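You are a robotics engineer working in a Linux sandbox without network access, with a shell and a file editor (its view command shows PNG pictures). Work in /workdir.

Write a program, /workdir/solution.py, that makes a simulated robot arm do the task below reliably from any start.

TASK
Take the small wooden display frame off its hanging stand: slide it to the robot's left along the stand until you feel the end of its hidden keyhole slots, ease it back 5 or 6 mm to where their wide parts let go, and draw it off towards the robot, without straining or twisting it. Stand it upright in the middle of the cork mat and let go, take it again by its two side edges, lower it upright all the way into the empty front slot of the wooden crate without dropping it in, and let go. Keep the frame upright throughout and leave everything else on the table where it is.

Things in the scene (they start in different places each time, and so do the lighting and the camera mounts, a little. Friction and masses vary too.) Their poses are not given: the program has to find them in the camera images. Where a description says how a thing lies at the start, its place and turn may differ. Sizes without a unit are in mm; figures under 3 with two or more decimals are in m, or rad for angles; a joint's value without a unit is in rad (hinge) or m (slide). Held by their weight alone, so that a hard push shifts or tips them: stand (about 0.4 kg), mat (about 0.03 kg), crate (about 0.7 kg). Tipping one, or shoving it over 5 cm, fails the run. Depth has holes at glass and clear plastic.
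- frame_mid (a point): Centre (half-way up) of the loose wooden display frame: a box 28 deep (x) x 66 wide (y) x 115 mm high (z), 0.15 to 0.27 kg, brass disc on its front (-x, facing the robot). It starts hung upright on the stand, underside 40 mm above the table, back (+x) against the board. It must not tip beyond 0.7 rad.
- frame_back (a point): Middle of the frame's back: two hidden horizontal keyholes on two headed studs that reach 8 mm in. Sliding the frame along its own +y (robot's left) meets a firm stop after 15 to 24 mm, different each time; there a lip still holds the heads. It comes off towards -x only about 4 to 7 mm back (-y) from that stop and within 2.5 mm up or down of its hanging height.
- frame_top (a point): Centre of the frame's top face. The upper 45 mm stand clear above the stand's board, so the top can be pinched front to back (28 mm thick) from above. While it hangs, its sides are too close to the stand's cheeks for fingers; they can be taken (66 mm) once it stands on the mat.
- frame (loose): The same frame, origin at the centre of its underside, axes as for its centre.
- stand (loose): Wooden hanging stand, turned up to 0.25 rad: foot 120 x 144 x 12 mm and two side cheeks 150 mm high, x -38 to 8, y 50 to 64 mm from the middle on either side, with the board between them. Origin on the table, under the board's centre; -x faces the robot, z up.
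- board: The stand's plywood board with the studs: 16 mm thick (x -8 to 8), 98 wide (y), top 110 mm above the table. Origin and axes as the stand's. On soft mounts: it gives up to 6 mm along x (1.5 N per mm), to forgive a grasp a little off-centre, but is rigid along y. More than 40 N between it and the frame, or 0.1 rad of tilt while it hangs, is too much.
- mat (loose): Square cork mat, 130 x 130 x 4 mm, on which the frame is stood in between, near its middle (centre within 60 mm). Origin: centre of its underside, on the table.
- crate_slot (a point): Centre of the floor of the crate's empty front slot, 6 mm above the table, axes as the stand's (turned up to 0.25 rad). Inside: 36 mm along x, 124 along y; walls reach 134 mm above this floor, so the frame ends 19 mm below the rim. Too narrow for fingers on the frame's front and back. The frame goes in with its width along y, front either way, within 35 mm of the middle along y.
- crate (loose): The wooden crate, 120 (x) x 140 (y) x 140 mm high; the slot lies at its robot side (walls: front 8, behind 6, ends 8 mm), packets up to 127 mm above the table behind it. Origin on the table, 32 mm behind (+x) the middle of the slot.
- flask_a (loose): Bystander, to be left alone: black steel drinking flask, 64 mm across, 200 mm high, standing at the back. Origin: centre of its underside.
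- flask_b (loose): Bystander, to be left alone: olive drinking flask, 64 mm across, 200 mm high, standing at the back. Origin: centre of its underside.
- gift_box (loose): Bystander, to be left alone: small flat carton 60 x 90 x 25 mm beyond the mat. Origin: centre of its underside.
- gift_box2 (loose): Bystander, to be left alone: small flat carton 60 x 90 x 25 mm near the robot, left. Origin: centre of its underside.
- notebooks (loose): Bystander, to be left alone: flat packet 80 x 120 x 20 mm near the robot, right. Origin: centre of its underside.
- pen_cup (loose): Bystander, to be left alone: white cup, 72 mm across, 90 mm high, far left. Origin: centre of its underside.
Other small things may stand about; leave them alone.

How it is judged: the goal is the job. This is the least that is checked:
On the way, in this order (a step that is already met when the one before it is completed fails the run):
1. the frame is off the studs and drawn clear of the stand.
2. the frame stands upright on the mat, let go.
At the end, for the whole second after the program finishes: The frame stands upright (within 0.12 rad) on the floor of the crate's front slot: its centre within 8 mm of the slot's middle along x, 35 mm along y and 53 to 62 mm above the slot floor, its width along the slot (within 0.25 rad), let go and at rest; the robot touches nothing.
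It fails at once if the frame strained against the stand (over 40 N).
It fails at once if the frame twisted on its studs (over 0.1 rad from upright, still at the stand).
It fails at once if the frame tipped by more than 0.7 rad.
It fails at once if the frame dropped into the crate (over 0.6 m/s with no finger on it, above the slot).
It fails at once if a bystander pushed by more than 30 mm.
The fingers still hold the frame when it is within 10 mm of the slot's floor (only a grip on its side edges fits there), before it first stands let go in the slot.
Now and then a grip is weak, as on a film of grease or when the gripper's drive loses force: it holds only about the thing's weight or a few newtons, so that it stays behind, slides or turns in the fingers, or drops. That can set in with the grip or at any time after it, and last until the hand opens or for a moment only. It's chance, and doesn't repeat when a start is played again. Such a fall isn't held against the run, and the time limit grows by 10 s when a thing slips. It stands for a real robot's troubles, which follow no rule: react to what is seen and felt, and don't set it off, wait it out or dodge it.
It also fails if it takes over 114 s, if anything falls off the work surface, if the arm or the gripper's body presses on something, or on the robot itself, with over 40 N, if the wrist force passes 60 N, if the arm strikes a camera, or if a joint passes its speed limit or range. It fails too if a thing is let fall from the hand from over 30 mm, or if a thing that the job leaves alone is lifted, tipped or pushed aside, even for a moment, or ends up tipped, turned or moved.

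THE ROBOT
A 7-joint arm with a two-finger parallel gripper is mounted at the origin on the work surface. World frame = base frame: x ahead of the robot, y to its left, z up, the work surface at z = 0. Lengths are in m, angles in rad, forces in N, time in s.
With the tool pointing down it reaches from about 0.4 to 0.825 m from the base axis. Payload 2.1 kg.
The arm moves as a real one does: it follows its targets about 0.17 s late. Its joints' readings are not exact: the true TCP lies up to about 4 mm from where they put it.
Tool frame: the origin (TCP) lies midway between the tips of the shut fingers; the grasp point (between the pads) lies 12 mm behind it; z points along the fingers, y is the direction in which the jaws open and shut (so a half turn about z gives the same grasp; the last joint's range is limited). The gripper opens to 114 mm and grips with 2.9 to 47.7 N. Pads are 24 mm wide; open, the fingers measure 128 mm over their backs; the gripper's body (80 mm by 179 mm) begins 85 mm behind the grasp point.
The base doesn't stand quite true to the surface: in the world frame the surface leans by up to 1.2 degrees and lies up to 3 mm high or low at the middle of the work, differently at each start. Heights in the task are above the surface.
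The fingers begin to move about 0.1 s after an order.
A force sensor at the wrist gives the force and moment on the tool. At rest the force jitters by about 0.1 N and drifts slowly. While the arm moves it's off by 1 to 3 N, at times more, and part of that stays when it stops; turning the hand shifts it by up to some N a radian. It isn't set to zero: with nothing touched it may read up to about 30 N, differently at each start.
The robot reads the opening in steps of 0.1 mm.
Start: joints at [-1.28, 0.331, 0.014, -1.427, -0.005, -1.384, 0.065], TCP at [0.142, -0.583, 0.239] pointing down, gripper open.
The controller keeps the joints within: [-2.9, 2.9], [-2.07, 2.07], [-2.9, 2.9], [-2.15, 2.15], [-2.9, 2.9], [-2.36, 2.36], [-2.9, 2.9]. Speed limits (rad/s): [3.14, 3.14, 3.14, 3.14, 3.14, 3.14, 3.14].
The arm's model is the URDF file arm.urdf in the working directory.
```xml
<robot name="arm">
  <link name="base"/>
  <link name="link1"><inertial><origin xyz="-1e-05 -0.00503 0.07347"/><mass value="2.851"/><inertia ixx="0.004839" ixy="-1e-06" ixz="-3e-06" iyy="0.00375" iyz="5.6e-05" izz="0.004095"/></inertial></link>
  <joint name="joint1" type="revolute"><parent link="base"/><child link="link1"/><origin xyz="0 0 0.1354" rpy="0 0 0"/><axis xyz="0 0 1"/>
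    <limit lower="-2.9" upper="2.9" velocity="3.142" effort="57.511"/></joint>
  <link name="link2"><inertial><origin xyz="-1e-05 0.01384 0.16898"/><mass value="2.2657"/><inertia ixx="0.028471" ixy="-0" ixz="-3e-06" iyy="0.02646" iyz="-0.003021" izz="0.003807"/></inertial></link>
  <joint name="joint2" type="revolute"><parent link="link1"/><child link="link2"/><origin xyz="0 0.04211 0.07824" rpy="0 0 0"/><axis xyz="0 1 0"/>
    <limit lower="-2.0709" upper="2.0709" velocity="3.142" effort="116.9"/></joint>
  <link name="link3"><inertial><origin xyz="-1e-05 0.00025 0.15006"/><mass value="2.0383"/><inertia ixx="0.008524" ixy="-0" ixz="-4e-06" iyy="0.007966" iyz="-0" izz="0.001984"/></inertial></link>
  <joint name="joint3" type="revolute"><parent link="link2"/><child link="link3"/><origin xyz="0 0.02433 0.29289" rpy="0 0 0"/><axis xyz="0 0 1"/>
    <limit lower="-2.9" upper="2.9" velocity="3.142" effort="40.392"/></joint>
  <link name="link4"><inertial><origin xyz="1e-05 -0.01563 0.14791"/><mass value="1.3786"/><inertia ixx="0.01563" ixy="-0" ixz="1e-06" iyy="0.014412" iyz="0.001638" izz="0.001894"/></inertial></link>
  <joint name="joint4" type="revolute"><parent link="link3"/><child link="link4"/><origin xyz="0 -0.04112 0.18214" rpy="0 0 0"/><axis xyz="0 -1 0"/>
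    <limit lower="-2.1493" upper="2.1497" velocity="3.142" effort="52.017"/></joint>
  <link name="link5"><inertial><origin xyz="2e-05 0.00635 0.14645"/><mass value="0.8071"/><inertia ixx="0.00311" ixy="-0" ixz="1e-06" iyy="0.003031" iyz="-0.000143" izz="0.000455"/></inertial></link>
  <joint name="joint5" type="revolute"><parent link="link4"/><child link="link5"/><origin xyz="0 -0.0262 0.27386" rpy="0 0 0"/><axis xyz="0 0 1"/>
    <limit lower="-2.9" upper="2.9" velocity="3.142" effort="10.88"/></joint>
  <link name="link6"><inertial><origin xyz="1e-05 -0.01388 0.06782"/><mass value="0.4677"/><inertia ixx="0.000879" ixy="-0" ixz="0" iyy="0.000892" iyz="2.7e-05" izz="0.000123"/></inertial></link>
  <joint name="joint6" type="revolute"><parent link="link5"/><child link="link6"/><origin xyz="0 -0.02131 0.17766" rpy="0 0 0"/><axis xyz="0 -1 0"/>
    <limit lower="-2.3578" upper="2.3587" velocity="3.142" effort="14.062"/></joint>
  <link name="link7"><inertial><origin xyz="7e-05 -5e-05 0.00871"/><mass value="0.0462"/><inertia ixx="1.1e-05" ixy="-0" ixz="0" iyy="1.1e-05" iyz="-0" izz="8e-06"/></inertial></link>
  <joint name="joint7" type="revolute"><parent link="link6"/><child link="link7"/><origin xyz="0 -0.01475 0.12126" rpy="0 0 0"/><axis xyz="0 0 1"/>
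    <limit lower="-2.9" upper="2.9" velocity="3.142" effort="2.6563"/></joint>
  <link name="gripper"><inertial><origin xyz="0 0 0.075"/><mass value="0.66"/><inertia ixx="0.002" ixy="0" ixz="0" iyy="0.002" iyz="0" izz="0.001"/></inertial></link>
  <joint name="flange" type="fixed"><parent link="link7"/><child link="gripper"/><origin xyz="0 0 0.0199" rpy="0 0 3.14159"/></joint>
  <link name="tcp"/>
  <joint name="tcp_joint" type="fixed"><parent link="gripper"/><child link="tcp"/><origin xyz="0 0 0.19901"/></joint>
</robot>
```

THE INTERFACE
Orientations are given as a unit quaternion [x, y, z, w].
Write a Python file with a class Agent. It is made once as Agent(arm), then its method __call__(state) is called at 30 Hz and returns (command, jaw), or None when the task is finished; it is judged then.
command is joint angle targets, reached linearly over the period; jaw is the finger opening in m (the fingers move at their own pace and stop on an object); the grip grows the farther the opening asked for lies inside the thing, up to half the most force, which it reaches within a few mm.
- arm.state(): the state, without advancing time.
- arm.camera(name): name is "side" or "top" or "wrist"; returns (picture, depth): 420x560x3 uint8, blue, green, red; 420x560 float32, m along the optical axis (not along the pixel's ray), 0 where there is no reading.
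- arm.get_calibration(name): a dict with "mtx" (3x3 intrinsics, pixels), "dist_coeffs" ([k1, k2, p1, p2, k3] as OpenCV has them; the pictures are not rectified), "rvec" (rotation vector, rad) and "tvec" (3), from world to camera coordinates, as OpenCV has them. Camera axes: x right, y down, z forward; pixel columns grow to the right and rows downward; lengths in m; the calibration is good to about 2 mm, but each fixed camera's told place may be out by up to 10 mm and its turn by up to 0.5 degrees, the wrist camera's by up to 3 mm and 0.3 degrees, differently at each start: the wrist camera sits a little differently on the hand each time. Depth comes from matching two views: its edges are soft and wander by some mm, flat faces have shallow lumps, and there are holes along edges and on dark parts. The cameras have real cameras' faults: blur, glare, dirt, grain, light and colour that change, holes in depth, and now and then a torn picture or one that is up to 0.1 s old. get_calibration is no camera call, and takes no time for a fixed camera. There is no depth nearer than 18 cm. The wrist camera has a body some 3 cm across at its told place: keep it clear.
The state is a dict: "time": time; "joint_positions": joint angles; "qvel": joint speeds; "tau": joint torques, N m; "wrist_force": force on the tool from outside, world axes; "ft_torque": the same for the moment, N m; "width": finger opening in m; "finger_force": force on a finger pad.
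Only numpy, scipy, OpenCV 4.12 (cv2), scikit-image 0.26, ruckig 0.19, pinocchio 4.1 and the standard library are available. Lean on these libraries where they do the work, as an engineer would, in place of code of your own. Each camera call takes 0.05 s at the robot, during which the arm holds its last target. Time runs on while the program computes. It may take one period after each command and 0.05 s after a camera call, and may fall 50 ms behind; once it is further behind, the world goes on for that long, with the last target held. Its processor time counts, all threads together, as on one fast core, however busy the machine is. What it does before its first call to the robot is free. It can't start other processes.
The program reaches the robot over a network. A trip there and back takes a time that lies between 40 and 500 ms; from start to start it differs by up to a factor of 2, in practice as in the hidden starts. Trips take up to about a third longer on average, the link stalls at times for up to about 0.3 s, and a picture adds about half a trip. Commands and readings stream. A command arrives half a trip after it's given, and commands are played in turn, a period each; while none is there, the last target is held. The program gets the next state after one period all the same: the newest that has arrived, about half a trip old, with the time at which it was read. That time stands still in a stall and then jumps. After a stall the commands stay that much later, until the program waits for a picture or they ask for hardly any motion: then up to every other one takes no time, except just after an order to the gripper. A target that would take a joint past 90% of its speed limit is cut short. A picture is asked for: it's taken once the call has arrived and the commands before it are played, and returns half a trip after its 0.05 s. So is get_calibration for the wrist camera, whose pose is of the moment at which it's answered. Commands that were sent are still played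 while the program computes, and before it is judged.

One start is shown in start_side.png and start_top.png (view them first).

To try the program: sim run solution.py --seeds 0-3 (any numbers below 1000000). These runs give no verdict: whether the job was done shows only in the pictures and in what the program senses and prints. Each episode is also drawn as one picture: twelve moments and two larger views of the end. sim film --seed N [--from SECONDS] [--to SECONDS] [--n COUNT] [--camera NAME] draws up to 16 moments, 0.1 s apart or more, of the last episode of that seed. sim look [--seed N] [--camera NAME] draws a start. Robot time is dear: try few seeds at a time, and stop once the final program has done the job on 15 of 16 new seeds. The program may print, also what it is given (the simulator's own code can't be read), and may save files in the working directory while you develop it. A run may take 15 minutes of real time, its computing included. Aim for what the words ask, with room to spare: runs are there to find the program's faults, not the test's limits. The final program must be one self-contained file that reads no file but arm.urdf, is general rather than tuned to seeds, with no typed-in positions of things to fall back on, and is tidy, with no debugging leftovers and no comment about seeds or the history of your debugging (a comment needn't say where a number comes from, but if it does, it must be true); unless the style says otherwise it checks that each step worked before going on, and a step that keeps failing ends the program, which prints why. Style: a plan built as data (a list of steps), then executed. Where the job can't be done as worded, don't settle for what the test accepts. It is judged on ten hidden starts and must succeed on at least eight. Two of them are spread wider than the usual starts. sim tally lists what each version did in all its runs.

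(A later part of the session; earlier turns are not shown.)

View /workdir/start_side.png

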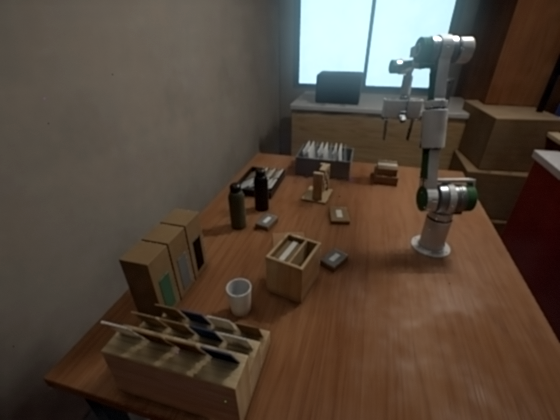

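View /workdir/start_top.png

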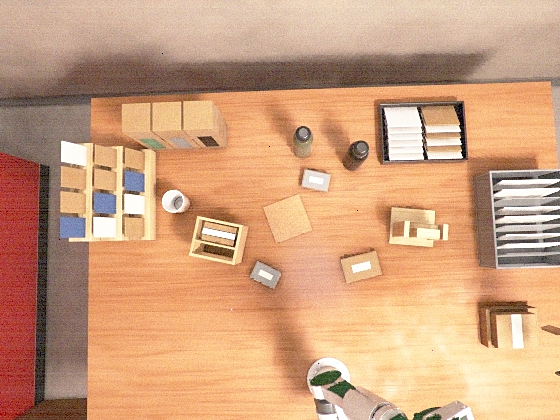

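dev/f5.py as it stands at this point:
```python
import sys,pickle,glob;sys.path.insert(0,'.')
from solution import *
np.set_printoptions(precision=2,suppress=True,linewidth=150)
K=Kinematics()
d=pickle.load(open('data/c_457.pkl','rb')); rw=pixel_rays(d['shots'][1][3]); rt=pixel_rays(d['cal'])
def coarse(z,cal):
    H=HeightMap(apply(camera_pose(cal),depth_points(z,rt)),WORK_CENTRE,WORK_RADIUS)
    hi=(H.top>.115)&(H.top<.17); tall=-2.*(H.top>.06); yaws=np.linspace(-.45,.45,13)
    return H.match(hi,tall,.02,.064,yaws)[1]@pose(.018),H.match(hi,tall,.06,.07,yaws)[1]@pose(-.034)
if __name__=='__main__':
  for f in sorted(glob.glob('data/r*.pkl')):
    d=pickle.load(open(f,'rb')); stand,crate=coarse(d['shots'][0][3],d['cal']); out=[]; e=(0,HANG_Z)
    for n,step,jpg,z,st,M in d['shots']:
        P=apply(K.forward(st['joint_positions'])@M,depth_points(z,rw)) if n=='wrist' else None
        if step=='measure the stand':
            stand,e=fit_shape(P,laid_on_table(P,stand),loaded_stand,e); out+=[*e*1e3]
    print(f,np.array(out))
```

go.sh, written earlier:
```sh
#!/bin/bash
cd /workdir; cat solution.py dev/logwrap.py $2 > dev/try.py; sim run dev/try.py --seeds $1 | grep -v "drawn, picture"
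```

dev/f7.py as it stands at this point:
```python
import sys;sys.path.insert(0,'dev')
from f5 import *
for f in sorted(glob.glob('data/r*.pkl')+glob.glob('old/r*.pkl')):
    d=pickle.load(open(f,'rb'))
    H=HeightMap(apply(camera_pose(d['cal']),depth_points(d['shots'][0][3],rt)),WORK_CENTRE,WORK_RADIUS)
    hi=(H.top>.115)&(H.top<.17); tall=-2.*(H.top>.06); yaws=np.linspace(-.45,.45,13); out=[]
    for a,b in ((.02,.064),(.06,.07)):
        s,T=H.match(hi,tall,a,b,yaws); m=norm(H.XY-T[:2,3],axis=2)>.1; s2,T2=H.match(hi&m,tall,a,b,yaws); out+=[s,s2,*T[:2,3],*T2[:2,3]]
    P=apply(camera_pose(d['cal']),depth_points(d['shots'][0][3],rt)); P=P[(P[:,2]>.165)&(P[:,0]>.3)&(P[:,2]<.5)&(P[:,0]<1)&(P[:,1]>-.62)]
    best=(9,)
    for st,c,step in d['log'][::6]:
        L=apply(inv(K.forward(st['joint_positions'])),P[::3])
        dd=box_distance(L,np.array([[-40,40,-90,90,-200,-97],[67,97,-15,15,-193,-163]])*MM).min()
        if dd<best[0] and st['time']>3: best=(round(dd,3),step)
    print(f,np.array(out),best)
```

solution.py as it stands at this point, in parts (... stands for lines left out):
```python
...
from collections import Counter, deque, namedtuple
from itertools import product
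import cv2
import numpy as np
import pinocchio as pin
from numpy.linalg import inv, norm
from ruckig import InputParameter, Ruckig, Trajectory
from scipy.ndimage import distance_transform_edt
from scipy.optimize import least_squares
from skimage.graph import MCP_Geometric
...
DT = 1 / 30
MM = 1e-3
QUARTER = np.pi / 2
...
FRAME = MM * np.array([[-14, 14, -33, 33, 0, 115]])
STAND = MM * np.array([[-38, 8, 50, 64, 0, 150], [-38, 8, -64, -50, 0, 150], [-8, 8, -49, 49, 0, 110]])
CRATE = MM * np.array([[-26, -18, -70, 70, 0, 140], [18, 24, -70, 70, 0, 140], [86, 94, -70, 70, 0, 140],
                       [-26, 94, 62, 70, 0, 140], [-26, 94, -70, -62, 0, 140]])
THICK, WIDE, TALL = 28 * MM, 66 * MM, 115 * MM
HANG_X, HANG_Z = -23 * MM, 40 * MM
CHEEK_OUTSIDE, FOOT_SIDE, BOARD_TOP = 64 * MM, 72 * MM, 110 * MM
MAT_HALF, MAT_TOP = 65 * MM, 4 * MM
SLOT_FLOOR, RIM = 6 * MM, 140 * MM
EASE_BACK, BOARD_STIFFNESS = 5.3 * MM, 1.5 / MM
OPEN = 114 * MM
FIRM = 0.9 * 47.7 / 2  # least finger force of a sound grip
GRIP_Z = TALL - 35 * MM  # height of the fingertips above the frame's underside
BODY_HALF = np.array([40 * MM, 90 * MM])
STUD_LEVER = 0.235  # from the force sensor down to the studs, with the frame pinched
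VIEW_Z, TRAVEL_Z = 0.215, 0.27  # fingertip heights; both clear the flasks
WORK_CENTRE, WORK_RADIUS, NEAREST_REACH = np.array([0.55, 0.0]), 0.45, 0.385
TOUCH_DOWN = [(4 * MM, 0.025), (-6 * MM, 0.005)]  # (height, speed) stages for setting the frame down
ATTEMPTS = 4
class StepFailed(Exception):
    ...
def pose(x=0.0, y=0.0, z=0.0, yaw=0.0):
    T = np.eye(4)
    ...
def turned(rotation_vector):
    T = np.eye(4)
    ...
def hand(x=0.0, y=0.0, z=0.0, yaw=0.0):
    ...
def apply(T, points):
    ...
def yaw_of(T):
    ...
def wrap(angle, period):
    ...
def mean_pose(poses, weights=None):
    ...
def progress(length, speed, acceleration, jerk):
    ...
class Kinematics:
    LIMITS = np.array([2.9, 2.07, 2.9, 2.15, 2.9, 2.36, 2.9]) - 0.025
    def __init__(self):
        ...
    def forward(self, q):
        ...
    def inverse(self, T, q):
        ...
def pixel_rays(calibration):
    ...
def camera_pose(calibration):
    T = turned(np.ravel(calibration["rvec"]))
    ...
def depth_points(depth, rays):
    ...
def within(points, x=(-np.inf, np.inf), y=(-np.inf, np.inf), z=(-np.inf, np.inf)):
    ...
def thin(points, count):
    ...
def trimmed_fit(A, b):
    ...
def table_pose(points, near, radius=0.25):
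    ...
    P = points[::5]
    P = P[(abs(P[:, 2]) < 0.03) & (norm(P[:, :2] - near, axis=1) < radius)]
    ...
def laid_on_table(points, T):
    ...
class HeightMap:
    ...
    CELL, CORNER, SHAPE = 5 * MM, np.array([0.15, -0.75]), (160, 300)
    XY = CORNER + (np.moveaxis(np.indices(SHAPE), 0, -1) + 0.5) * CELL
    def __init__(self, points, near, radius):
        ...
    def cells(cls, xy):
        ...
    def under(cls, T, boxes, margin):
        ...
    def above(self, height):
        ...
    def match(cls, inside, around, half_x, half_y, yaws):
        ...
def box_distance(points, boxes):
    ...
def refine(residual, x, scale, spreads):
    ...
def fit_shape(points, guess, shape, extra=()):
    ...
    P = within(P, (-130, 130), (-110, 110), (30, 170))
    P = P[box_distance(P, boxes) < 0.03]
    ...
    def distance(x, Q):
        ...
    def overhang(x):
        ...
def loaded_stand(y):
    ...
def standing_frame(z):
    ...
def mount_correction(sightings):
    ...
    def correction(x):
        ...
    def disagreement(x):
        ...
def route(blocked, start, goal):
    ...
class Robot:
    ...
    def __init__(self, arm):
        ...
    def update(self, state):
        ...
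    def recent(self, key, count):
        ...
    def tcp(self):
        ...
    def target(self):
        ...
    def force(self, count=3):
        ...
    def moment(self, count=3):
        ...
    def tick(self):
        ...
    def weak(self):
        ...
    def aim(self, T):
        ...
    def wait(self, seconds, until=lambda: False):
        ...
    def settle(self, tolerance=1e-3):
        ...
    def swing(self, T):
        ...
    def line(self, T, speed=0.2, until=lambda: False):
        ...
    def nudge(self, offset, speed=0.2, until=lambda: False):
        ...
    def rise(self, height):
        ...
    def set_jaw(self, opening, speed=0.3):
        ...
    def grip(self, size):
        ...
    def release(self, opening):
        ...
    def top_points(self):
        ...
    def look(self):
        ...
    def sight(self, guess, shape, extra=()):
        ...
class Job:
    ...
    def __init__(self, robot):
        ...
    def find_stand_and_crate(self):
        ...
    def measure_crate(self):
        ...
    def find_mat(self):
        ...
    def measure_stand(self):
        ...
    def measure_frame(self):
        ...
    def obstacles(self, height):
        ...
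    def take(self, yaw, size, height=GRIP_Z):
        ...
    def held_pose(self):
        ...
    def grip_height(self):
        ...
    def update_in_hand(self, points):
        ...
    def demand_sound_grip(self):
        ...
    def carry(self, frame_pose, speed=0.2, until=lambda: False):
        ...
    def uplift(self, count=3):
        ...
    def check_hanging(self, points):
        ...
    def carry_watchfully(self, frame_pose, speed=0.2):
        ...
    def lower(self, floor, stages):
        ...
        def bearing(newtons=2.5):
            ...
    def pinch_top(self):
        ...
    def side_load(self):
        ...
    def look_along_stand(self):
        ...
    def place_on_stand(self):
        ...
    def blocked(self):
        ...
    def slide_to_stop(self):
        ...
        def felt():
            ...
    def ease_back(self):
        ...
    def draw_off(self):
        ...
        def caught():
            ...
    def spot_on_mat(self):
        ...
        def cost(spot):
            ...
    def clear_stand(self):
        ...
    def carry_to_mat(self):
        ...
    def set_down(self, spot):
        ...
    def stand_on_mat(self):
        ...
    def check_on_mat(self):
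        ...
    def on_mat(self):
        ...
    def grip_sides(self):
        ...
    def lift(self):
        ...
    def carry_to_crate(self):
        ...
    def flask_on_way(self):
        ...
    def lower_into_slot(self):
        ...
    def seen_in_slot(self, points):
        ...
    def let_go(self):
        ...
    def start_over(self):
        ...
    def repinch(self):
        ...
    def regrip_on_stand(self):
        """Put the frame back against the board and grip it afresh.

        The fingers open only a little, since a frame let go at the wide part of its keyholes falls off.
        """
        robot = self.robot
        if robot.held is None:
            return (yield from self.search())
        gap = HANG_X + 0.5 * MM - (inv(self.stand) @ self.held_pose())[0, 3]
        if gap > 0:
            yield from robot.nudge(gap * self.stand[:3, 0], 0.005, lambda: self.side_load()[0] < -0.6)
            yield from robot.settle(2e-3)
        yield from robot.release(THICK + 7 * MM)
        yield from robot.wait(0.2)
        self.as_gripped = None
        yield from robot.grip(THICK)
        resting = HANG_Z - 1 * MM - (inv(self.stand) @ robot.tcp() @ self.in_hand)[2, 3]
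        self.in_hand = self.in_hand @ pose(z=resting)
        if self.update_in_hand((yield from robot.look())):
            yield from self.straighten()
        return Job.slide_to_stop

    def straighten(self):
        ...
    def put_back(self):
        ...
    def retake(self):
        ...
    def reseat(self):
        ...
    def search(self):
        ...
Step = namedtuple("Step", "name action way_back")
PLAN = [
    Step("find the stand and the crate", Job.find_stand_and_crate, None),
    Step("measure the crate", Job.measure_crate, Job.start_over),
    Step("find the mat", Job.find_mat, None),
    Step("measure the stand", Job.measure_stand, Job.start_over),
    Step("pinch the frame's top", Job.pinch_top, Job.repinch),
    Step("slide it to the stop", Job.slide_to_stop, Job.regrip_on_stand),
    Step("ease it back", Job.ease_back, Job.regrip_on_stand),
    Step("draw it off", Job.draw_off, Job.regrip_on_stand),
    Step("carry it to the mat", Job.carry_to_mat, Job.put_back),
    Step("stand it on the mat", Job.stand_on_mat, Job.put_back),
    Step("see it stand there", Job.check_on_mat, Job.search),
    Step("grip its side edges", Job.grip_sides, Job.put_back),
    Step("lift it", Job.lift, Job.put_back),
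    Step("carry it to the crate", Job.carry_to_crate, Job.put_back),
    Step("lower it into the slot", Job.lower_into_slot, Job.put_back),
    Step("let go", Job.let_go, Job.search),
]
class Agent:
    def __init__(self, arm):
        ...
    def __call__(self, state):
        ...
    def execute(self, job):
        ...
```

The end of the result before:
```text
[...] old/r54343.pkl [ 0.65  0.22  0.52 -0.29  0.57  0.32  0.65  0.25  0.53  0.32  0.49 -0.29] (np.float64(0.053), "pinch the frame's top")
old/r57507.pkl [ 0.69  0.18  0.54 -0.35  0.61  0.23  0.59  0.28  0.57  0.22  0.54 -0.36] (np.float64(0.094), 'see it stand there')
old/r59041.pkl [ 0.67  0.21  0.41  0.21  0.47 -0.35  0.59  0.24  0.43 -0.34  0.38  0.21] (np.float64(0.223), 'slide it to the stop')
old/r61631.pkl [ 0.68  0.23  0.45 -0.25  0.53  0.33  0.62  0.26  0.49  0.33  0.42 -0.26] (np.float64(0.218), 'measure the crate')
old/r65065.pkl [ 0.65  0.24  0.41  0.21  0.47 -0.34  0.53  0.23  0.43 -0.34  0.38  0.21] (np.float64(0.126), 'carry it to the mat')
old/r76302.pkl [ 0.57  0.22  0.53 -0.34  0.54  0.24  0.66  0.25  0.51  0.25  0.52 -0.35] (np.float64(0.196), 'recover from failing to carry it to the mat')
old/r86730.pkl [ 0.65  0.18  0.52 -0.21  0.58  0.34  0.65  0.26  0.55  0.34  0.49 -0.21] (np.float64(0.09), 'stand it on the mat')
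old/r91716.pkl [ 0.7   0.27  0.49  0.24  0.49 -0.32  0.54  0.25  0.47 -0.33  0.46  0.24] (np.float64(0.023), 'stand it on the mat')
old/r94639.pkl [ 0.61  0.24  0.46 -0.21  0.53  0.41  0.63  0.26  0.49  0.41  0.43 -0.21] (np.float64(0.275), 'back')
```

```bash
cd /workdir; python - <<'E'
s=open('solution.py').read()
a='''        resting = HANG_Z - 1 * MM - (inv(self.stand) @ robot.tcp() @ self.in_hand)[2, 3]
        self.in_hand = self.in_hand @ pose(z=resting)
'''
b='''        _, y, z = (inv(self.stand) @ robot.tcp() @ self.in_hand)[:3, 3]
        sag = 0.7 * MM if y - self.at_start > 7 * MM else 0.0  # it rests lower where the slots may be wide
        self.in_hand = self.in_hand @ pose(z=HANG_Z - sag - z)
'''
assert a in s
open('solution.py','w').write(s.replace(a,b))
E
mk(){ (echo "FAULTS=$2"; cat dev/inject.py; echo "$3") > dev/inj_$1.py; }
mk d '[("carry it to the crate",0.2,"drop")]'
mv data/r*.pkl old/; dev/go.sh 34 dev/inj_d.py > out1.txt; dev/go.sh 35-40 >> out1.txt; grep -v "scores\|DBG mat\|DBG spot 0.0 0.0\|DBG board\|DBG end\|printed\|DBG frame\|DBG route\|DBG mount" out1.txt | cut -c1-150
```

```text
seed 34: ran (77.69 s, 1.27 s of it while the program computed)
  peaks (forces smoothed over 0.04 s; joint_speed as a share of its limit): {'wrist_N': 11.27, 'joint_speed': 0.72}
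    DBG in hand -0.006 -0.2 714 0 80.0
    DBG place 7.2 [1.276 1.223] [-0.553 -0.18 ]
    DBG in hand -0.006 -0.3 705 0 80.0
    DBG place 10.2 [-0.092  0.058] [-0.841 -0.283]
    DBG in hand -0.005 -0.2 720 0 80.0
    DBG place 11.9 [-0.277 -0.381] [-0.787 -0.417]
    DBG in hand 0.006 -0.4 720 0 80.0
    DBG place 11.8 [1.494 1.541] [ 0.076 -1.51 ]
    DBG stop felt False True 19.1 press 0.2 1.2
    DBG in hand -0.006 -0.3 704 0 80.0
    DBG place 7.0 [ 0.003 -0.104] [-0.146  0.03 ]
    DBG in hand -0.008 -0.3 700 0 80.0
    DBG in hand -0.013 -0.1 655 0 80.0
    DBG touched 0.09979000230257717
    DBG in hand 0.002 0.6 840 0 80.0
    INJECT drop carry it to the crate 50.975
    51.4 s: could not carry it to the crate: the grip went weak
    51.9 s: could not recover from failing to carry it to the crate: the frame slipped from the fingers
    DBG search 1.0 [0.443 0.008] 0.0
    DBG in hand 0.002 0.6 860 0 80.0
    DBG in hand 0.004 0.8 856 0 80.0
    DBG touched 0.27728917199965064
    Done: the frame stands in the crate's slot.
    LOG data/r55852.pkl t 75.825
1 run
seed 35: ran (61.53 s, 0.92 s of it while the program computed)
  peaks (forces smoothed over 0.04 s; joint_speed as a share of its limit): {'wrist_N': 8.84, 'joint_speed': 0.73}
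    DBG in hand -0.006 -0.0 691 0 80.0
    DBG place 7.1 [0.443 0.011] [-0.154 -0.064]
    DBG in hand -0.013 0.2 693 0 80.0
    DBG place 9.1 [ 0.341 -0.137] [-0.467 -0.137]
    DBG in hand -0.001 -0.1 710 0 80.0
    DBG place 11.7 [-0.579 -0.367] [-0.532 -0.307]
    DBG in hand 0.002 -0.0 697 0 80.0
    DBG place 11.9 [2.514 2.222] [-0.523 -1.013]
    DBG in hand 0.002 -0.2 713 0 80.0
    DBG place 12.0 [0.694 0.408] [ 0.135 -1.217]
    DBG stop felt True True 21.3 press 0.9 2.9
    DBG in hand -0.001 -0.4 698 0 80.0
    DBG place 7.1 [ 0.24  -0.555] [-0.008  0.026]
    DBG in hand -0.004 -0.2 696 0 80.0
    DBG in hand -0.001 -0.1 690 0 80.0
    DBG touched 1.9170534876065404
    DBG in hand -0.021 0.6 853 0 80.0
    DBG in hand -0.019 0.7 836 0 80.0
    DBG touched -0.03135814780423629
    Done: the frame stands in the crate's slot.
    LOG data/r10494.pkl t 59.8167
seed 36: ran (80.81 s, 1.12 s of it while the program computed)
  peaks (forces smoothed over 0.04 s; joint_speed as a share of its limit): {'wrist_N': 12.55, 'joint_speed': 0.72}
    DBG in hand -0.006 -0.8 654 0 80.0
    DBG place 2.7 [0.967 0.447] [-0.373 -0.084]
    DBG in hand -0.007 -0.9 656 0 80.0
    DBG place 4.9 [0.55  0.412] [-0.608 -0.16 ]
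    DBG in hand -0.007 -0.9 660 0 80.0
    DBG place 7.8 [ 0.178 -0.023] [-0.583 -0.147]
    DBG in hand -0.009 -0.6 656 0 80.0
    DBG place 10.6 [0.277 0.01 ] [-0.319 -0.106]
    DBG in hand 0.002 -1.0 665 0 80.0
    DBG place 12.2 [0.55  0.061] [-0.225 -0.94 ]
    DBG in hand -0.013 -0.8 651 0 80.0
    DBG place 12.2 [1.492 0.774] [-0.078 -1.191]
    DBG stop felt True True 25.1 press 0.3 1.4
    DBG in hand -0.013 -0.8 643 0 80.0
    DBG place 6.8 [0.538 0.15 ] [-0.013 -0.   ]
    DBG in hand -0.004 -0.9 645 0 80.0
    DBG in hand -0.007 -0.9 655 0 80.0
    DBG touched -0.9291373163661104
    DBG in hand -0.03 1.1 815 0 80.0
    52.9 s: could not lift it: the frame has moved in the fingers
    DBG touched 0.13148457412097414
    DBG in hand -0.002 0.3 838 0 80.0
    DBG in hand -0.015 0.7 844 0 80.0
    DBG touched 0.14078878187995247
    Done: the frame stands in the crate's slot.
    LOG data/r29285.pkl t 78.8583
seed 37: ran (68.35 s, 0.95 s of it while the program computed)
  peaks (forces smoothed over 0.04 s; joint_speed as a share of its limit): {'wrist_N': 10.85, 'joint_speed': 0.74}
    DBG in hand 0.01 -0.9 707 0 80.0
    DBG place 7.5 [-0.003  0.247] [-0.098 -0.066]
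    DBG in hand 0.004 -0.8 713 0 80.0
    DBG place 9.4 [0.366 0.87 ] [-0.544 -0.223]
    DBG in hand 0.005 -0.6 717 0 80.0
    DBG place 11.9 [-0.775 -0.567] [-0.697 -0.48 ]
    DBG in hand -0.006 -0.5 699 0 80.0
    DBG place 12.1 [1.041 0.934] [-0.451 -1.543]
    DBG stop felt False True 19.1 press 1.1 0.3
    DBG in hand 0.001 -0.8 712 0 80.0
    DBG place 7.2 [-0.142 -0.158] [-0.129  0.016]
    DBG in hand 0.007 -0.9 671 0 80.0
    DBG in hand -0.007 -0.7 701 0 80.0
    DBG touched 0.2934794226133325
    DBG in hand -0.0 0.6 859 0 80.0
    DBG in hand 0.001 0.9 845 0 80.0
    DBG touched 0.2158402755235711
    Done: the frame stands in the crate's slot.
    LOG data/r81645.pkl t 66.4333
seed 38: ran (69.78 s, 1.0 s of it while the program computed)
  peaks (forces smoothed over 0.04 s; joint_speed as a share of its limit): {'wrist_N': 10.26, 'joint_speed': 0.72}
    19.1 s: could not pinch the frame's top: the grip is weak
    DBG in hand -0.011 -2.4 567 0 79.6
    DBG place 0.9 [1.604 1.444] [-1.083 -0.384]
    DBG in hand -0.009 -2.3 681 0 79.6
    DBG place 3.5 [0.517 0.237] [-1.189 -0.42 ]
    DBG in hand -0.001 -2.6 675 0 79.6
    DBG place 6.6 [-0.02  0.04] [-0.877 -0.312]
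    DBG in hand -0.004 -2.5 663 0 79.6
    DBG place 9.4 [0.05 0.11] [-0.386 -0.195]
    DBG in hand -0.011 -2.2 674 0 79.6
    DBG place 11.5 [-0.578 -0.294] [-0.291 -0.496]
    DBG in hand -0.003 -2.4 528 0 79.6
    DBG place 11.8 [1.072 0.839] [-0.077 -1.526]
    DBG stop felt False True 25.1 press 0.0 0.5
    DBG in hand -0.003 -2.6 678 0 79.6
    DBG place 6.8 [-0.052 -0.011] [-0.204  0.004]
    DBG in hand -0.008 -2.5 660 0 79.6
    DBG in hand -0.01 -2.5 659 0 79.6
    DBG touched 0.058520856334245974
    DBG in hand -0.006 0.7 829 0 80.0
    DBG in hand -0.008 0.8 827 0 80.0
    DBG touched -0.055282140716705896
    Done: the frame stands in the crate's slot.
    LOG data/r11376.pkl t 67.95
seed 39: ran (61.9 s, 0.96 s of it while the program computed)
  peaks (forces smoothed over 0.04 s; joint_speed as a share of its limit): {'wrist_N': 10.17, 'joint_speed': 0.73}
    DBG in hand -0.004 -0.8 678 0 80.0
    DBG place 6.7 [0.448 0.778] [-0.166 -0.017]
    DBG in hand 0.005 -1.0 680 0 80.0
    DBG place 8.4 [0.248 0.617] [-0.698 -0.188]
    DBG in hand -0.004 -0.9 670 0 80.0
    DBG place 11.5 [-0.338  0.329] [-0.556 -0.314]
    DBG in hand -0.005 -0.6 673 0 80.0
    DBG place 11.9 [-0.489 -0.33 ] [-0.368 -0.884]
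    DBG in hand 0.001 -0.8 660 0 80.0
    DBG place 11.8 [0.666 0.811] [-0.234 -1.288]
    DBG stop felt True True 20.3 press 0.7 0.3
    DBG in hand -0.005 -0.8 682 0 80.0
    DBG place 6.6 [-0.157  0.434] [-0.067  0.024]
    DBG in hand -0.001 -0.9 656 0 80.0
    DBG in hand -0.002 -0.8 680 0 80.0
    DBG touched -0.13654897400269816
    DBG in hand -0.002 0.7 831 0 80.0
    DBG in hand 0.001 0.7 846 0 80.0
    DBG touched 0.14668058996490652
    Done: the frame stands in the crate's slot.
    LOG data/r02527.pkl t 60.1333
seed 40: ran (63.53 s, 0.96 s of it while the program computed)
  peaks (forces smoothed over 0.04 s; joint_speed as a share of its limit): {'wrist_N': 9.06, 'joint_speed': 0.73}
    DBG in hand -0.008 -0.6 553 0 80.0
    DBG place 0.5 [0.546 0.852] [-0.003 -0.106]
    DBG in hand -0.008 -0.4 658 0 80.0
    DBG place 3.2 [-0.171  0.092] [-0.043 -0.022]
    DBG in hand -0.006 -0.6 654 0 80.0
    DBG place 6.1 [-0.008  0.07 ] [-0.575 -0.136]
    DBG in hand -0.007 -0.5 665 0 80.0
    DBG place 8.9 [0.099 0.032] [-0.615 -0.166]
    DBG in hand -0.004 -0.5 667 0 80.0
    DBG place 12.1 [-0.599 -0.832] [-0.385 -0.375]
    DBG in hand -0.0 -0.6 672 0 80.0
    DBG place 12.1 [0.419 0.019] [-0.264 -0.993]
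    DBG stop felt False True 25.1 press 1.0 -0.5
    DBG in hand -0.006 -0.7 653 0 80.0
    DBG place 6.6 [0.324 0.284] [-0.038 -0.027]
    DBG in hand -0.001 -0.6 662 0 80.0
    DBG in hand 0.001 -0.7 660 0 80.0
    DBG touched 1.447410917520292
    DBG in hand -0.006 0.6 837 0 80.0
    DBG in hand -0.004 0.6 833 0 80.0
    DBG touched 0.1775127335629928
    Done: the frame stands in the crate's slot.
    LOG data/r05166.pkl t 61.7
6 run
```

```bash
cd /workdir; cat > dev/f8.py <<'E'
import sys;sys.path.insert(0,'dev')
from f5 import *
R=[]
for f in sorted(glob.glob('data/r*.pkl')+glob.glob('old/r*.pkl')):
    d=pickle.load(open(f,'rb'))
    for n,step,jpg,z,st,M in d['shots']:
        if step in('lift it','carry it to the crate') and abs(st['width']-.066)<.002:
            row=[]
            for w in (10,29):
                F=within(apply(M,depth_points(z,rw)),(-1,29),(-w,w),(-5,65)); s,o=trimmed_fit(np.c_[F[:,2],np.ones(len(F))],F[:,0]); row+=[s*1e3,(o-.014+s*.0225)*1e3]
            R.append(row)
            if abs(row[0])>17: print(f,step,np.array(row))
R=np.array(R);print(len(R),np.median(R,0),R.std(0),abs(R).max(0))
E
python dev/f8.py; sed -n '/^class Job/,$p' solution.py
```

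```text
data/r10494.pkl lift it [-21.11   0.09  -2.68   0.44]
data/r10494.pkl carry it to the crate [-19.01   0.25  -9.09   0.49]
data/r29285.pkl lift it [-30.17   0.42  -5.2    0.42]
old/r09796.pkl lift it [-17.94   0.62  -0.9    0.66]
old/r11419.pkl carry it to the crate [-17.13   0.33 -14.77   0.2 ]
old/r22320.pkl carry it to the crate [41.46  3.2  38.83  3.07]
old/r22320.pkl carry it to the crate [41.7   3.1  40.69  3.06]
old/r47391.pkl lift it [-17.71   0.48 -13.24   0.49]
old/r47391.pkl carry it to the crate [-17.69   0.62  -8.87   0.68]
old/r91716.pkl carry it to the crate [-19.08   0.22 -12.85   0.18]
75 [-2.33  0.48 -1.52  0.51] [10.83  0.51  8.13  0.5 ] [41.7   3.2  40.69  3.07]
class Job:
    """What is known of the scene, the steps, and the ways back after a step has failed.

    A step raises StepFailed unless it had its effect. A way back returns the step at which the plan goes on.
    """

    def __init__(self, robot):
        self.robot = robot
        self.maps = []
        self.stand = self.crate = self.mat = None
        self.crate_view = None  # the hand's pose when the crate was measured
        self.frame = None  # where the frame last hung or stood
        self.spot = None  # where it is to stand on the mat
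        self.in_hand = None  # its pose in the tool's
        self.as_gripped = None  # the same when the grip was fresh, if known
        self.at_start = self.at_stop = None  # its y on the stand at the start and at the end of the slots
        self.free_force = self.free_moment = None  # the wrist's readings just before the grip
        self.stood_on_mat = False

    # -------- finding things

    def find_stand_and_crate(self):
        yield from self.robot.tick()
        heights = HeightMap(self.robot.top_points(), WORK_CENTRE, WORK_RADIUS)
        level, crowded = (heights.top > 0.115) & (heights.top < 0.17), -2.0 * (heights.top > 0.06)
        yaws = np.linspace(-0.45, 0.45, 13)
        stand_score, stand = heights.match(level, crowded, 20 * MM, CHEEK_OUTSIDE, yaws)
        crate_score, crate = heights.match(level, crowded, 60 * MM, 70 * MM, yaws)
        print('DBG scores', stand_score, crate_score)
        if min(stand_score, crate_score) < 0.25:
            raise StepFailed("the top camera does not show both")
        self.stand, self.crate, self.maps = stand @ pose(18 * MM), crate @ pose(-34 * MM), [heights]

    def measure_crate(self):
        robot = self.robot
        yield from robot.rise(TRAVEL_Z + 0.02)
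        yield from robot.swing(self.crate @ hand(0, 0, TRAVEL_Z))
        yield from robot.line(self.crate @ hand(0, 0, VIEW_Z))
        self.crate, _ = yield from robot.sight(self.crate, lambda: CRATE)
        self.crate_view = robot.tcp()

    def find_mat(self):
        robot = self.robot
        yield from robot.rise(TRAVEL_Z)
        ends = np.array([self.stand[:2, 3], self.crate[:2, 3]])
        between = np.array([max(ends[:, 0].min() - 0.05, NEAREST_REACH), ends[:, 1].mean()])
        others = [between + offset for offset in ([0, -0.15], [0, 0.15], [0.14, 0])]
        view, closer = between, False
        while True:
            yield from robot.swing(hand(*view, TRAVEL_Z + 0.05))
            points = yield from robot.look()
            heights = HeightMap(points, view + [0.1, 0], 0.3)
            self.maps.append(heights)
            cork, bare = abs(heights.mean - MAT_TOP) < 2.2 * MM, heights.mean < MAT_TOP - 2.2 * MM
            other = np.isfinite(heights.mean) & ~cork
            score, mat = heights.match(1.0 * cork - other, 1.0 * bare - cork, MAT_HALF, MAT_HALF,
                                       np.linspace(0, QUARTER, 12, endpoint=False))
            print('DBG mat', score, mat[:2, 3])
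            if score > (1.1 if closer else 1.5):
                self.mat = laid_on_table(points, pose(*mat[:2, 3]))
                return
            closer = score > 0.8 and not closer
            if not closer and not others:
                raise StepFailed("no mat in sight")
            view = np.maximum(mat[:2, 3] - [0.06, 0], [0.35, -1]) if closer else others.pop()

    def measure_stand(self):
        """Three views with the hand turned, which also tell where the camera truly sits on the hand."""
        robot, sightings, places = self.robot, [], [0.0]
        yield from robot.swing(self.stand @ hand(HANG_X, 0, TRAVEL_Z, QUARTER))
        for yaw in (QUARTER, 0.0, -QUARTER):
            yield from robot.swing(self.stand @ hand(HANG_X, 0, VIEW_Z, yaw))
            self.stand, (y,) = yield from robot.sight(self.stand, loaded_stand, places[-1:])
            sightings.append((robot.tcp(), self.stand))
            places.append(y)
        correction = mount_correction(sightings)
        robot.mount = correction @ robot.mount
        self.crate = self.crate_view @ correction @ inv(self.crate_view) @ self.crate
        self.stand = mean_pose([H @ correction @ inv(H) @ T for H, T in sightings], [1, 2, 1])
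        self.at_start = np.median(places[1:])
        self.frame = self.stand @ pose(HANG_X, self.at_start, HANG_Z)
        print('DBG mount', correction[:3, 3] * 1e3, pin.log3(correction[:3, :3]), 'stand', self.stand[:3, 3], yaw_of(self.stand), np.array(places) * 1e3)

    def measure_frame(self):
        robot, poses = self.robot, []
        yield from robot.rise(VIEW_Z)
        robot.jaw = OPEN
        yield from robot.swing(pose(*self.frame[:2, 3], VIEW_Z, yaw_of(self.frame)) @ hand(10 * MM))
        for _ in range(2):
            points = yield from robot.look()
            base = (inv(laid_on_table(points, self.frame)) @ self.frame)[2, 3]
            T, (z,) = fit_shape(points, laid_on_table(points, self.frame), standing_frame, [base])
            poses.append(T @ pose(z=z))
        print('DBG frame', [((inv(self.frame) @ T)[:3, 3] * 1e3, round(yaw_of(inv(self.frame) @ T), 3)) for T in poses])
        self.frame = mean_pose(poses)

    def obstacles(self, height):
        return np.any([heights.above(height) for heights in self.maps], axis=0)

    # -------- holding the frame

    def take(self, yaw, size, height=GRIP_Z):
        """Come down over the standing or hanging frame and grip it."""
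        robot = self.robot
        yield from robot.set_jaw(size + 24 * MM)
        yield from robot.line(self.frame @ hand(0, 0, TALL + 12 * MM, yaw))
        yield from robot.wait(1.5, lambda: abs(robot.state["width"] - robot.jaw) < 4 * MM)
        yield from robot.settle(0.01)
        free = robot.force(5)
        if (yield from robot.line(self.frame @ hand(0, 0, height, yaw), 0.06, lambda: norm(robot.force() - free) > 6)):
            raise StepFailed("the fingers met something on the way down")
        yield from robot.settle()
        yield from robot.wait(0.15)
        self.free_force, self.free_moment = robot.force(6), robot.moment(6)
        self.in_hand = self.as_gripped = inv(robot.target()) @ self.frame
        yield from robot.grip(size)

    def held_pose(self):
        return self.robot.target() @ self.in_hand

    def grip_height(self):
        """The height of the fingertips above the frame's underside."""
        return inv(self.in_hand)[2, 3]

    def update_in_hand(self, points):
        """Update the frame's pose in the hand from the faces that the wrist camera sees; False if it sees none."""
        pinched = self.robot.held < (THICK + WIDE) / 2
        half = (WIDE if pinched else THICK) / 2 / MM
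        P = within(apply(inv(self.robot.tcp()), points), y=(-10, 10))
        face = within(P, x=(half - 15, half + 15), z=(-5, 65))
        if len(face) < 200 or np.ptp(np.percentile(face[:, 2], [5, 95])) < 35 * MM:
            return False
        slope, offset = trimmed_fit(np.c_[face[:, 2], np.ones(len(face))], face[:, 0])
        tilt = np.arctan(slope)
        lean = turned([0, tilt, 0]) @ pose(offset * np.cos(tilt) - half * MM)
        top = within(apply(inv(lean), P), x=(3 - half, half - 8), z=(-30, 15))
        height = TALL + np.median(top[:, 2]) if len(top) > 150 else self.grip_height()
        self.in_hand = lean @ hand(0, 0, height, np.round(yaw_of(self.in_hand) / QUARTER) * QUARTER)
        if self.as_gripped is None:
            self.as_gripped = self.in_hand
        print('DBG in hand', round(slope, 3), round(lean[0, 3] / MM, 1), len(face), len(top), round(height / MM, 1))
        return True

    def demand_sound_grip(self):
        if self.robot.weak():
            raise StepFailed("the grip went weak")
        if self.as_gripped is not None:
            slip = inv(self.as_gripped) @ self.in_hand
            if norm(slip[:2, 2]) > 0.028 or norm(apply(slip, np.array([0, 0, TALL / 2])) - [0, 0, TALL / 2]) > 3 * MM:
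                raise StepFailed("the frame has moved in the fingers")

    def carry(self, frame_pose, speed=0.2, until=lambda: False):
        return (yield from self.robot.line(frame_pose @ inv(self.in_hand), speed, until))

    def uplift(self, count=3):
        """The upward force on the tool: minus the frame's weight while that hangs in the fingers."""
        return self.robot.force(count)[2] - self.free_force[2]

    def check_hanging(self, points):
        before = self.grip_height()
        self.update_in_hand(points)
        if self.grip_height() > before + 8 * MM and self.uplift(6) > -0.7:
            self.robot.held = None
            raise StepFailed("the frame has slid down onto something")

    def carry_watchfully(self, frame_pose, speed=0.2):
        """Carry the frame, but halt and look at it when the grip weakens."""
        robot = self.robot
        if not robot.weak() and (yield from self.carry(frame_pose, speed, robot.weak)):
            self.check_hanging((yield from robot.look()))
        yield from self.carry(frame_pose, speed)

    def lower(self, floor, stages):
        """Lower the frame towards `floor` by (height, speed) stages until it is felt to bear; returns its height."""
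        robot = self.robot
        yield from robot.settle(4e-3)
        hanging = self.uplift(6)

        def bearing(newtons=2.5):
            return self.uplift() - hanging > newtons

        stages = [stage for stage in stages if stage[0] < (inv(floor) @ self.held_pose())[2, 3]]
        while stages:
            height, speed = stages[0]
            if not (yield from self.carry(floor @ pose(z=height), speed, bearing)):
                stages.pop(0)
            elif not (yield from robot.wait(0.1, lambda: not bearing(1.5))):
                break
        if not (yield from robot.wait(1.0, lambda: bearing(1.2))) and self.uplift(6) < -0.7:
            raise StepFailed("the frame met nothing to stand on")
        touched = (inv(floor) @ robot.tcp() @ self.in_hand)[2, 3]
        yield from self.carry(floor @ pose(z=touched), 0.05)
        print('DBG touched', touched * 1e3)
        return touched

    # -------- off the stand

    def pinch_top(self):
        yield from self.take(-QUARTER, THICK)

    def side_load(self):
        """The stand's push on the frame along its x and y, from the wrist's moment, which is the finer sense."""
        moment = (self.robot.moment() - self.free_moment) @ self.stand[:3, :3]
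        return np.array([-moment[1], moment[0]]) / STUD_LEVER

    def look_along_stand(self):
        """The frame's y on the stand (None if unseen), and how far the stand has gone left since it was last seen."""
        points = yield from self.robot.look()
        self.update_in_hand(points)
        self.demand_sound_grip()
        P, frame = apply(inv(self.stand), points), inv(self.stand) @ self.robot.tcp() @ self.in_hand
        if abs(frame[1, 2]) > 0.04:
            raise StepFailed("the frame hangs askew")
        y = frame[1, 3] / MM
        side = within(P, (-35, -13), (y - 40, y - 26), (60, 115))[:, 1] + WIDE / 2
        cheek = within(P, (-35, 5), (-76, -44), (20, 100))[:, 1] + CHEEK_OUTSIDE
        foot = within(P, (-35, 50), (-84, -52), (3, 9))[:, 1] + FOOT_SIDE
        shifts = [np.median(face) for face in (cheek, foot) if len(face) > 25]
        if len(side) < 80 or not shifts:
            return None, 0.0
        self.stand = self.stand @ pose(y=np.mean(shifts))
        print('DBG place', round((np.median(side) - np.mean(shifts)) * 1e3, 1), np.array(shifts) * 1e3, self.side_load())
        return np.median(side) - np.mean(shifts), np.mean(shifts)

    def place_on_stand(self):
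        """The frame's y on the stand as seen, or else as the hand has it."""
        for _ in range(2):
            place, _ = yield from self.look_along_stand()
            if place is not None:
                return place
        return (inv(self.stand) @ self.robot.tcp() @ self.in_hand)[1, 3]

    def blocked(self):
        """Whether the slide meets more than rubbing on the board and the studs accounts for."""
        into, along = self.side_load()
        return -along > 0.55 + 0.35 * abs(into) + 0.4 * max(self.uplift() + 1.0, 0.0)

    def slide_to_stop(self):
        """Slide with the frame's weight off the studs and its back lightly on the board, so no head can snag.

        Near the stop it goes in short stages with a look after each, because a slippery grip lets the frame
        twist before the stop is felt.
        """
        robot, axes = self.robot, self.stand[:3, :3]
        start, done = robot.target(), (inv(self.stand) @ self.held_pose())[1, 3] - self.at_start
        lift = HANG_Z + 0.8 * MM - (inv(self.stand) @ self.held_pose())[2, 3]
        travel, press = 0.0, 0.5 * MM

        def felt():
            gone = (robot.tcp() - start)[:3, 3] @ axes[:, 1]
            return gone > max(13 * MM - done, 0.7 * MM) and self.blocked()

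        while travel < max(30 * MM - done, 12 * MM):
            stage_end, stopped = max(travel + 3 * MM, 13 * MM - done), False
            while travel < stage_end and not stopped:
                self.demand_sound_grip()
                travel += (7 if done + travel < 13 * MM else 4.5) * MM * DT
                press += 0.8 * MM * DT * np.clip(self.side_load()[0] + 0.3, -0.6, 0.6)
                onset = min(1.0, travel / (1.5 * MM))
                yield from robot.aim(pose(*axes @ [onset * press, travel, onset * lift]) @ start)
                stopped = felt()
            _, shoved = yield from self.look_along_stand()
            if stopped or (yield from robot.wait(0.1, felt)) or (shoved > 1.5 * MM and travel > 15 * MM):
                yield from robot.settle(1.5e-3)
                pressing = self.blocked()
                before = self.stand
                self.at_stop = yield from self.place_on_stand()
                shoved += (inv(before) @ self.stand)[1, 3]
                print('DBG stop felt', stopped, pressing, round(travel * 1e3, 1), 'press', round(press * 1e3, 1), round(shoved * 1e3, 1))
                if self.at_stop - self.at_start > 14 * MM and (pressing or shoved > 1 * MM):
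                    return
        raise StepFailed("no firm stop was found")

    def ease_back(self):
        robot, left = self.robot, self.stand[:3, 1]
        remaining = EASE_BACK
        for _ in range(3):
            ahead = (robot.target() - robot.tcp())[:3, 3] @ left
            yield from robot.nudge(-(remaining + ahead) * left, 0.006)
            yield from robot.settle(6e-4)
            remaining = (yield from self.place_on_stand()) - (self.at_stop - EASE_BACK)
            if abs(remaining) < 0.75 * MM:
                return
        raise StepFailed("the frame does not follow the fingers back")

    def draw_off(self):
        robot, back = self.robot, self.stand[:3, 0]

        def caught():
            return self.side_load()[0] > 0.7

        self.demand_sound_grip()
        start = self.held_pose()
        for distance, speed in ((5 * MM, 0.004), (15 * MM, 0.009)):
            while (yield from self.carry(pose(*-distance * back) @ start, speed, caught)):
                if not (yield from robot.wait(1.2, lambda: not caught())):
                    raise StepFailed("the studs still hold the frame")
        points = yield from robot.look()
        board = within(apply(inv(self.stand), points), (-40, 20), (-40, 0), (107, 113))
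        board = board[board[:, 0] > (inv(self.stand) @ self.held_pose())[0, 3] + THICK / 2]
        print('DBG board', len(board), np.median(board[:, 0]) * 1e3 if len(board) else None, self.side_load())
        if caught() or (len(board) > 100 and np.median(board[:, 0]) < -9 * MM):
            raise StepFailed("the stand came along with the frame")
        self.check_hanging(points)

    # -------- on the mat

    def spot_on_mat(self):
        """The pose nearest the mat's middle at which the gripper's body clears tall things in both grips."""
        tall = HeightMap.XY[self.obstacles(0.165)] - self.mat[:2, 3]
        tall = np.r_[tall[norm(tall, axis=1) < 0.2], [[1.0, 1.0]]]
        usual = (yaw_of(self.stand) + yaw_of(self.crate)) / 2

        def cost(spot):
            x, y, yaw = spot
            local = abs((tall - [x, y]) @ pose(yaw=yaw)[:2, :2])
            room = min(norm(np.maximum(local - half, 0), axis=1).min() for half in (BODY_HALF, BODY_HALF[::-1]))
            too_near = max(NEAREST_REACH + 0.02 - norm(self.mat[:2, 3] + [x, y]), 0)
            return 10 * (max(0.02 - room, 0) + too_near) + np.hypot(x, y) + 0.005 * abs(yaw - usual)

        shifts, yaws = np.linspace(-0.03, 0.03, 7), usual + np.linspace(-0.8, 0.8, 9)
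        x, y, yaw = min(product(shifts, shifts, yaws), key=cost)
        print('DBG spot', x, y, yaw, cost((x, y, yaw)))
        return self.mat @ pose(x, y, MAT_TOP, yaw)

    def clear_stand(self):
        """Bring the frame out in front of the stand's foot, as far as the arm can bend."""
        x, y, z = (inv(self.stand) @ self.held_pose())[:3, 3]
        if abs(y) > FOOT_SIDE or not -95 * MM < x < 0:
            return
        if z < 20 * MM:
            yield from self.robot.nudge(10 * MM * self.stand[:3, 2], 0.05)
        goals = [pose(*(out - x) * self.stand[:3, 0]) @ self.held_pose() for out in MM * np.array([-100, -85, -70, -55])]
        reachable = [T for T in goals if norm(T[:2, 3]) > NEAREST_REACH + 0.005]
        yield from self.carry_watchfully((reachable or goals[-1:])[0], 0.1)

    def carry_to_mat(self):
        """Low and around the things if there is a way, otherwise over them."""
        self.spot = self.spot_on_mat()
        yield from self.clear_stand()
        start, goal = self.held_pose()[:3, 3], self.spot[:2, 3]
        low = start[2] - self.spot[2, 3] < 2 * HANG_Z
        corners = route(self.obstacles(HANG_Z - 6 * MM), start[:2], goal) if low else None
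        height = HANG_Z - MAT_TOP if corners else VIEW_Z
        print('DBG route', start[:2], corners)
        if start[2] < self.spot[2, 3] + height - 0.02:
            yield from self.robot.nudge([0, 0, self.spot[2, 3] + height - start[2]])
        for xy in corners or [goal]:
            x, y, _ = apply(inv(self.spot), np.r_[xy, self.spot[2, 3]])
            yield from self.carry_watchfully(self.spot @ pose(x, y, height))
        self.check_hanging((yield from self.robot.look()))

    def set_down(self, spot):
        """Stand the frame on a spot below it and let go."""
        above = min((inv(spot) @ self.held_pose())[2, 3], 35 * MM)
        yield from self.carry(spot @ pose(z=above))
        touched = yield from self.lower(spot, TOUCH_DOWN)
        if touched > 36 * MM:
            raise StepFailed("the frame stands on something")
        self.frame = spot
        yield from self.robot.release(self.robot.held + 24 * MM)

    def stand_on_mat(self):
        yield from self.set_down(self.spot)

    def check_on_mat(self):
        yield from self.measure_frame()
        if not self.on_mat():
            raise StepFailed("the frame is not near the mat's middle")
        self.stood_on_mat = True

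    def on_mat(self):
        return norm(self.frame[:2, 3] - self.mat[:2, 3]) < 0.048

    def grip_sides(self):
        yield from self.take(0.0, WIDE)

    # -------- into the crate

    def lift(self):
        robot = self.robot
        yield from self.carry(self.frame @ pose(z=15 * MM), 0.05, robot.weak)
        self.update_in_hand((yield from robot.look()))
        self.demand_sound_grip()
        if self.uplift(6) > -0.7:
            raise StepFailed("the frame's weight is not felt")

    def carry_to_crate(self):
        robot = self.robot
        height = VIEW_Z if self.flask_on_way() else RIM + 35 * MM
        if (yield from self.carry(self.frame @ pose(z=height), 0.25, robot.weak)):
            raise StepFailed("the grip went weak")
        yield from self.carry(self.crate @ pose(z=height), 0.25)
        self.update_in_hand((yield from robot.look()))
        if abs(self.in_hand[0, 2]) > 0.12 or self.grip_height() > TALL - 12 * MM:
            raise StepFailed("the frame sits too badly in the fingers")

    def flask_on_way(self):
        room = distance_transform_edt(~self.obstacles(0.165)) * HeightMap.CELL
        return room[tuple(HeightMap.cells(np.linspace(self.frame[:2, 3], self.crate[:2, 3], 100)).T)].min() < 0.06

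    def lower_into_slot(self):
        floor, depth = self.crate @ pose(z=SLOT_FLOOR), RIM - SLOT_FLOOR
        yield from self.carry(floor @ pose(z=depth + 25 * MM), 0.1)
        touched = yield from self.lower(floor, [(depth - 10 * MM, 0.03), (30 * MM, 0.07), *TOUCH_DOWN])
        if touched > 30 * MM:
            raise StepFailed(f"the frame is stuck {touched / MM:.0f} mm above the slot's floor")

    def seen_in_slot(self, points):
        """The frame's pose if its top shows at the height that it has standing in the slot, or None."""
        level = (SLOT_FLOOR + TALL) / MM
        top = within(apply(inv(self.crate), points), (-13, 13), (-57, 57), (level - 3.5, level + 3.5))
        if len(top) < 200:
            return None
        print('DBG end', len(top), np.percentile(top * 1e3, [2, 50, 98], axis=0).T.ravel())
        return self.crate @ pose(*np.percentile(top[:, :2], [3, 97], axis=0).mean(0), SLOT_FLOOR)

    def let_go(self):
        robot = self.robot
        yield from robot.release(WIDE + 18 * MM)
        yield from robot.nudge((VIEW_Z - robot.target()[2, 3]) * self.crate[:3, 2], 0.15)
        for _ in range(3):
            if self.seen_in_slot((yield from robot.look())) is not None:
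                return
        raise StepFailed("the frame is not seen standing in the slot")

    # -------- ways back

    def start_over(self):
        """Draw the empty hand aside and find everything anew."""
        robot = self.robot
        yield from robot.release(min(max(robot.jaw, robot.state["width"] + 16 * MM), OPEN))
        yield from robot.rise(TRAVEL_Z + 0.02)
        robot.jaw = OPEN
        yield from robot.swing(robot.home)
        return Job.find_stand_and_crate

    def repinch(self):
        if self.robot.held is None:
            return (yield from self.start_over())
        return (yield from self.regrip_on_stand())

    def regrip_on_stand(self):
        """Put the frame back against the board and grip it afresh.

        The fingers open only a little, since a frame let go at the wide part of its keyholes falls off.
        """
        robot = self.robot
        if robot.held is None:
            return (yield from self.search())
        gap = HANG_X + 0.5 * MM - (inv(self.stand) @ self.held_pose())[0, 3]
        if gap > 0:
            yield from robot.nudge(gap * self.stand[:3, 0], 0.005, lambda: self.side_load()[0] < -0.6)
            yield from robot.settle(2e-3)
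        yield from robot.release(THICK + 7 * MM)
        yield from robot.wait(0.2)
        self.as_gripped = None
        yield from robot.grip(THICK)
        _, y, z = (inv(self.stand) @ robot.tcp() @ self.in_hand)[:3, 3]
        sag = 0.7 * MM if y - self.at_start > 7 * MM else 0.0  # it rests lower where the slots may be wide
        self.in_hand = self.in_hand @ pose(z=HANG_Z - sag - z)
        if self.update_in_hand((yield from robot.look())):
            yield from self.straighten()
        return Job.slide_to_stop

    def straighten(self):
        """Turn the frame upright about its middle, and ease off any hard press on the board."""
        middle = pose(z=TALL / 2)
        now = inv(self.stand) @ self.held_pose() @ middle
        relief = max(-self.side_load()[0] - 0.4, 0.0) / BOARD_STIFFNESS
        if abs(now[1, 2]) > 0.015 or relief > 0.3 * MM:
            yield from self.carry(self.stand @ pose(*now[:3, 3] - [relief, 1 * MM, -1 * MM]) @ inv(middle), 0.008)
            yield from self.robot.settle(2e-3)

    def put_back(self):
        """Stand the frame where it was taken, or on the mat, for a fresh grip; look for it if it is lost."""
        if self.robot.held is None:
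            return (yield from self.search())
        here = self.held_pose()
        if self.stood_on_mat and norm(here[:2, 3] - self.frame[:2, 3]) < 0.02:
            yield from self.set_down(self.frame)
            return (yield from self.retake())
        if norm(here[:2, 3] - self.crate[:2, 3]) < 0.05:
            yield from self.carry(self.crate @ pose(z=RIM + 35 * MM), 0.1)
        return Job.carry_to_mat

    def retake(self):
        """Measure the standing frame, and choose how the plan goes on with it."""
        yield from self.measure_frame()
        if self.stood_on_mat or self.on_mat():
            self.stood_on_mat = True
            return Job.grip_sides
        on_foot = norm(self.frame[:2, 3] - self.stand[:2, 3]) < 60 * MM
        yaw = -QUARTER if yaw_of(self.frame) > -0.4 else QUARTER
        yield from self.take(yaw, THICK, TALL - 14 * MM if on_foot else GRIP_Z)
        return Job.carry_to_mat

    def reseat(self):
        """Take the frame that slipped into the slot and lower it to the floor in hand."""
        yield from self.take(0.0, WIDE)
        yield from self.carry(self.frame @ pose(z=14 * MM), 0.05)
        yield from self.lower(self.frame, TOUCH_DOWN)
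        return Job.let_go

    def search(self):
        """Look for the frame, standing, about the place where the hand last had it."""
        robot = self.robot
        near = robot.tcp()[:2, 3]
        yield from robot.release(min(robot.state["width"] + 16 * MM, OPEN))
        yield from robot.rise(VIEW_Z)
        robot.jaw = OPEN
        nearby = (norm(HeightMap.XY - near, axis=2) < 0.2) & ~HeightMap.under(self.crate, CRATE, 8 * MM)
        for yaw in (0.0, -QUARTER, QUARTER):
            yield from robot.swing(hand(*near, TRAVEL_Z, yaw))
            points = yield from robot.look()
            in_slot = self.seen_in_slot(points)
            if in_slot is not None:
                self.frame = in_slot
                return (yield from self.reseat())
            heights = HeightMap(points, near, 0.3)
            level = nearby & (heights.top > TALL - 2 * MM) & (heights.top < TALL + 30 * MM)
            score, frame = heights.match(level, -0.5 * level, THICK / 2, WIDE / 2, np.linspace(-QUARTER, QUARTER, 25))
            print('DBG search', score, frame[:2, 3], yaw_of(frame))
            if score > 0.65:
                base = np.median(heights.mean[level & HeightMap.under(frame, FRAME, -4 * MM)]) - TALL
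                self.frame = laid_on_table(points, frame) @ pose(z=base)
                return (yield from self.retake())
        raise StepFailed("the frame is not standing anywhere near")


Step = namedtuple("Step", "name action way_back")

PLAN = [
    Step("find the stand and the crate", Job.find_stand_and_crate, None),
    Step("measure the crate", Job.measure_crate, Job.start_over),
    Step("find the mat", Job.find_mat, None),
    Step("measure the stand", Job.measure_stand, Job.start_over),
    Step("pinch the frame's top", Job.pinch_top, Job.repinch),
    Step("slide it to the stop", Job.slide_to_stop, Job.regrip_on_stand),
    Step("ease it back", Job.ease_back, Job.regrip_on_stand),
    Step("draw it off", Job.draw_off, Job.regrip_on_stand),
    Step("carry it to the mat", Job.carry_to_mat, Job.put_back),
    Step("stand it on the mat", Job.stand_on_mat, Job.put_back),
    Step("see it stand there", Job.check_on_mat, Job.search),
    Step("grip its side edges", Job.grip_sides, Job.put_back),
    Step("lift it", Job.lift, Job.put_back),
    Step("carry it to the crate", Job.carry_to_crate, Job.put_back),
    Step("lower it into the slot", Job.lower_into_slot, Job.put_back),
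    Step("let go", Job.let_go, Job.search),
]


class Agent:
    def __init__(self, arm):
        self.robot = Robot(arm)
        self.step = PLAN[0].name
        self.commands = self.execute(Job(self.robot))

    def __call__(self, state):
        self.robot.update(state)
        return next(self.commands, None)

    def execute(self, job):
        actions, failures = [step.action for step in PLAN], Counter()
        index, failed = 0, False
        while index < len(PLAN):
            step = PLAN[index]
            try:
                if failed and step.way_back:
                    self.step = f"recover from failing to {step.name}"
                    index = actions.index((yield from step.way_back(job)))
                else:
                    self.step = step.name
                    yield from step.action(job)
                    index += 1
                failed = False
            except StepFailed as reason:
                failed = True
                failures[step.name] += 1
                print(f"{self.robot.state['time']:.1f} s: could not {self.step}: {reason}")
                if failures[step.name] >= ATTEMPTS:
                    print(f"Giving up: '{step.name}' keeps failing.")
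                    return
        print("Done: the frame stands in the crate's slot.")
```

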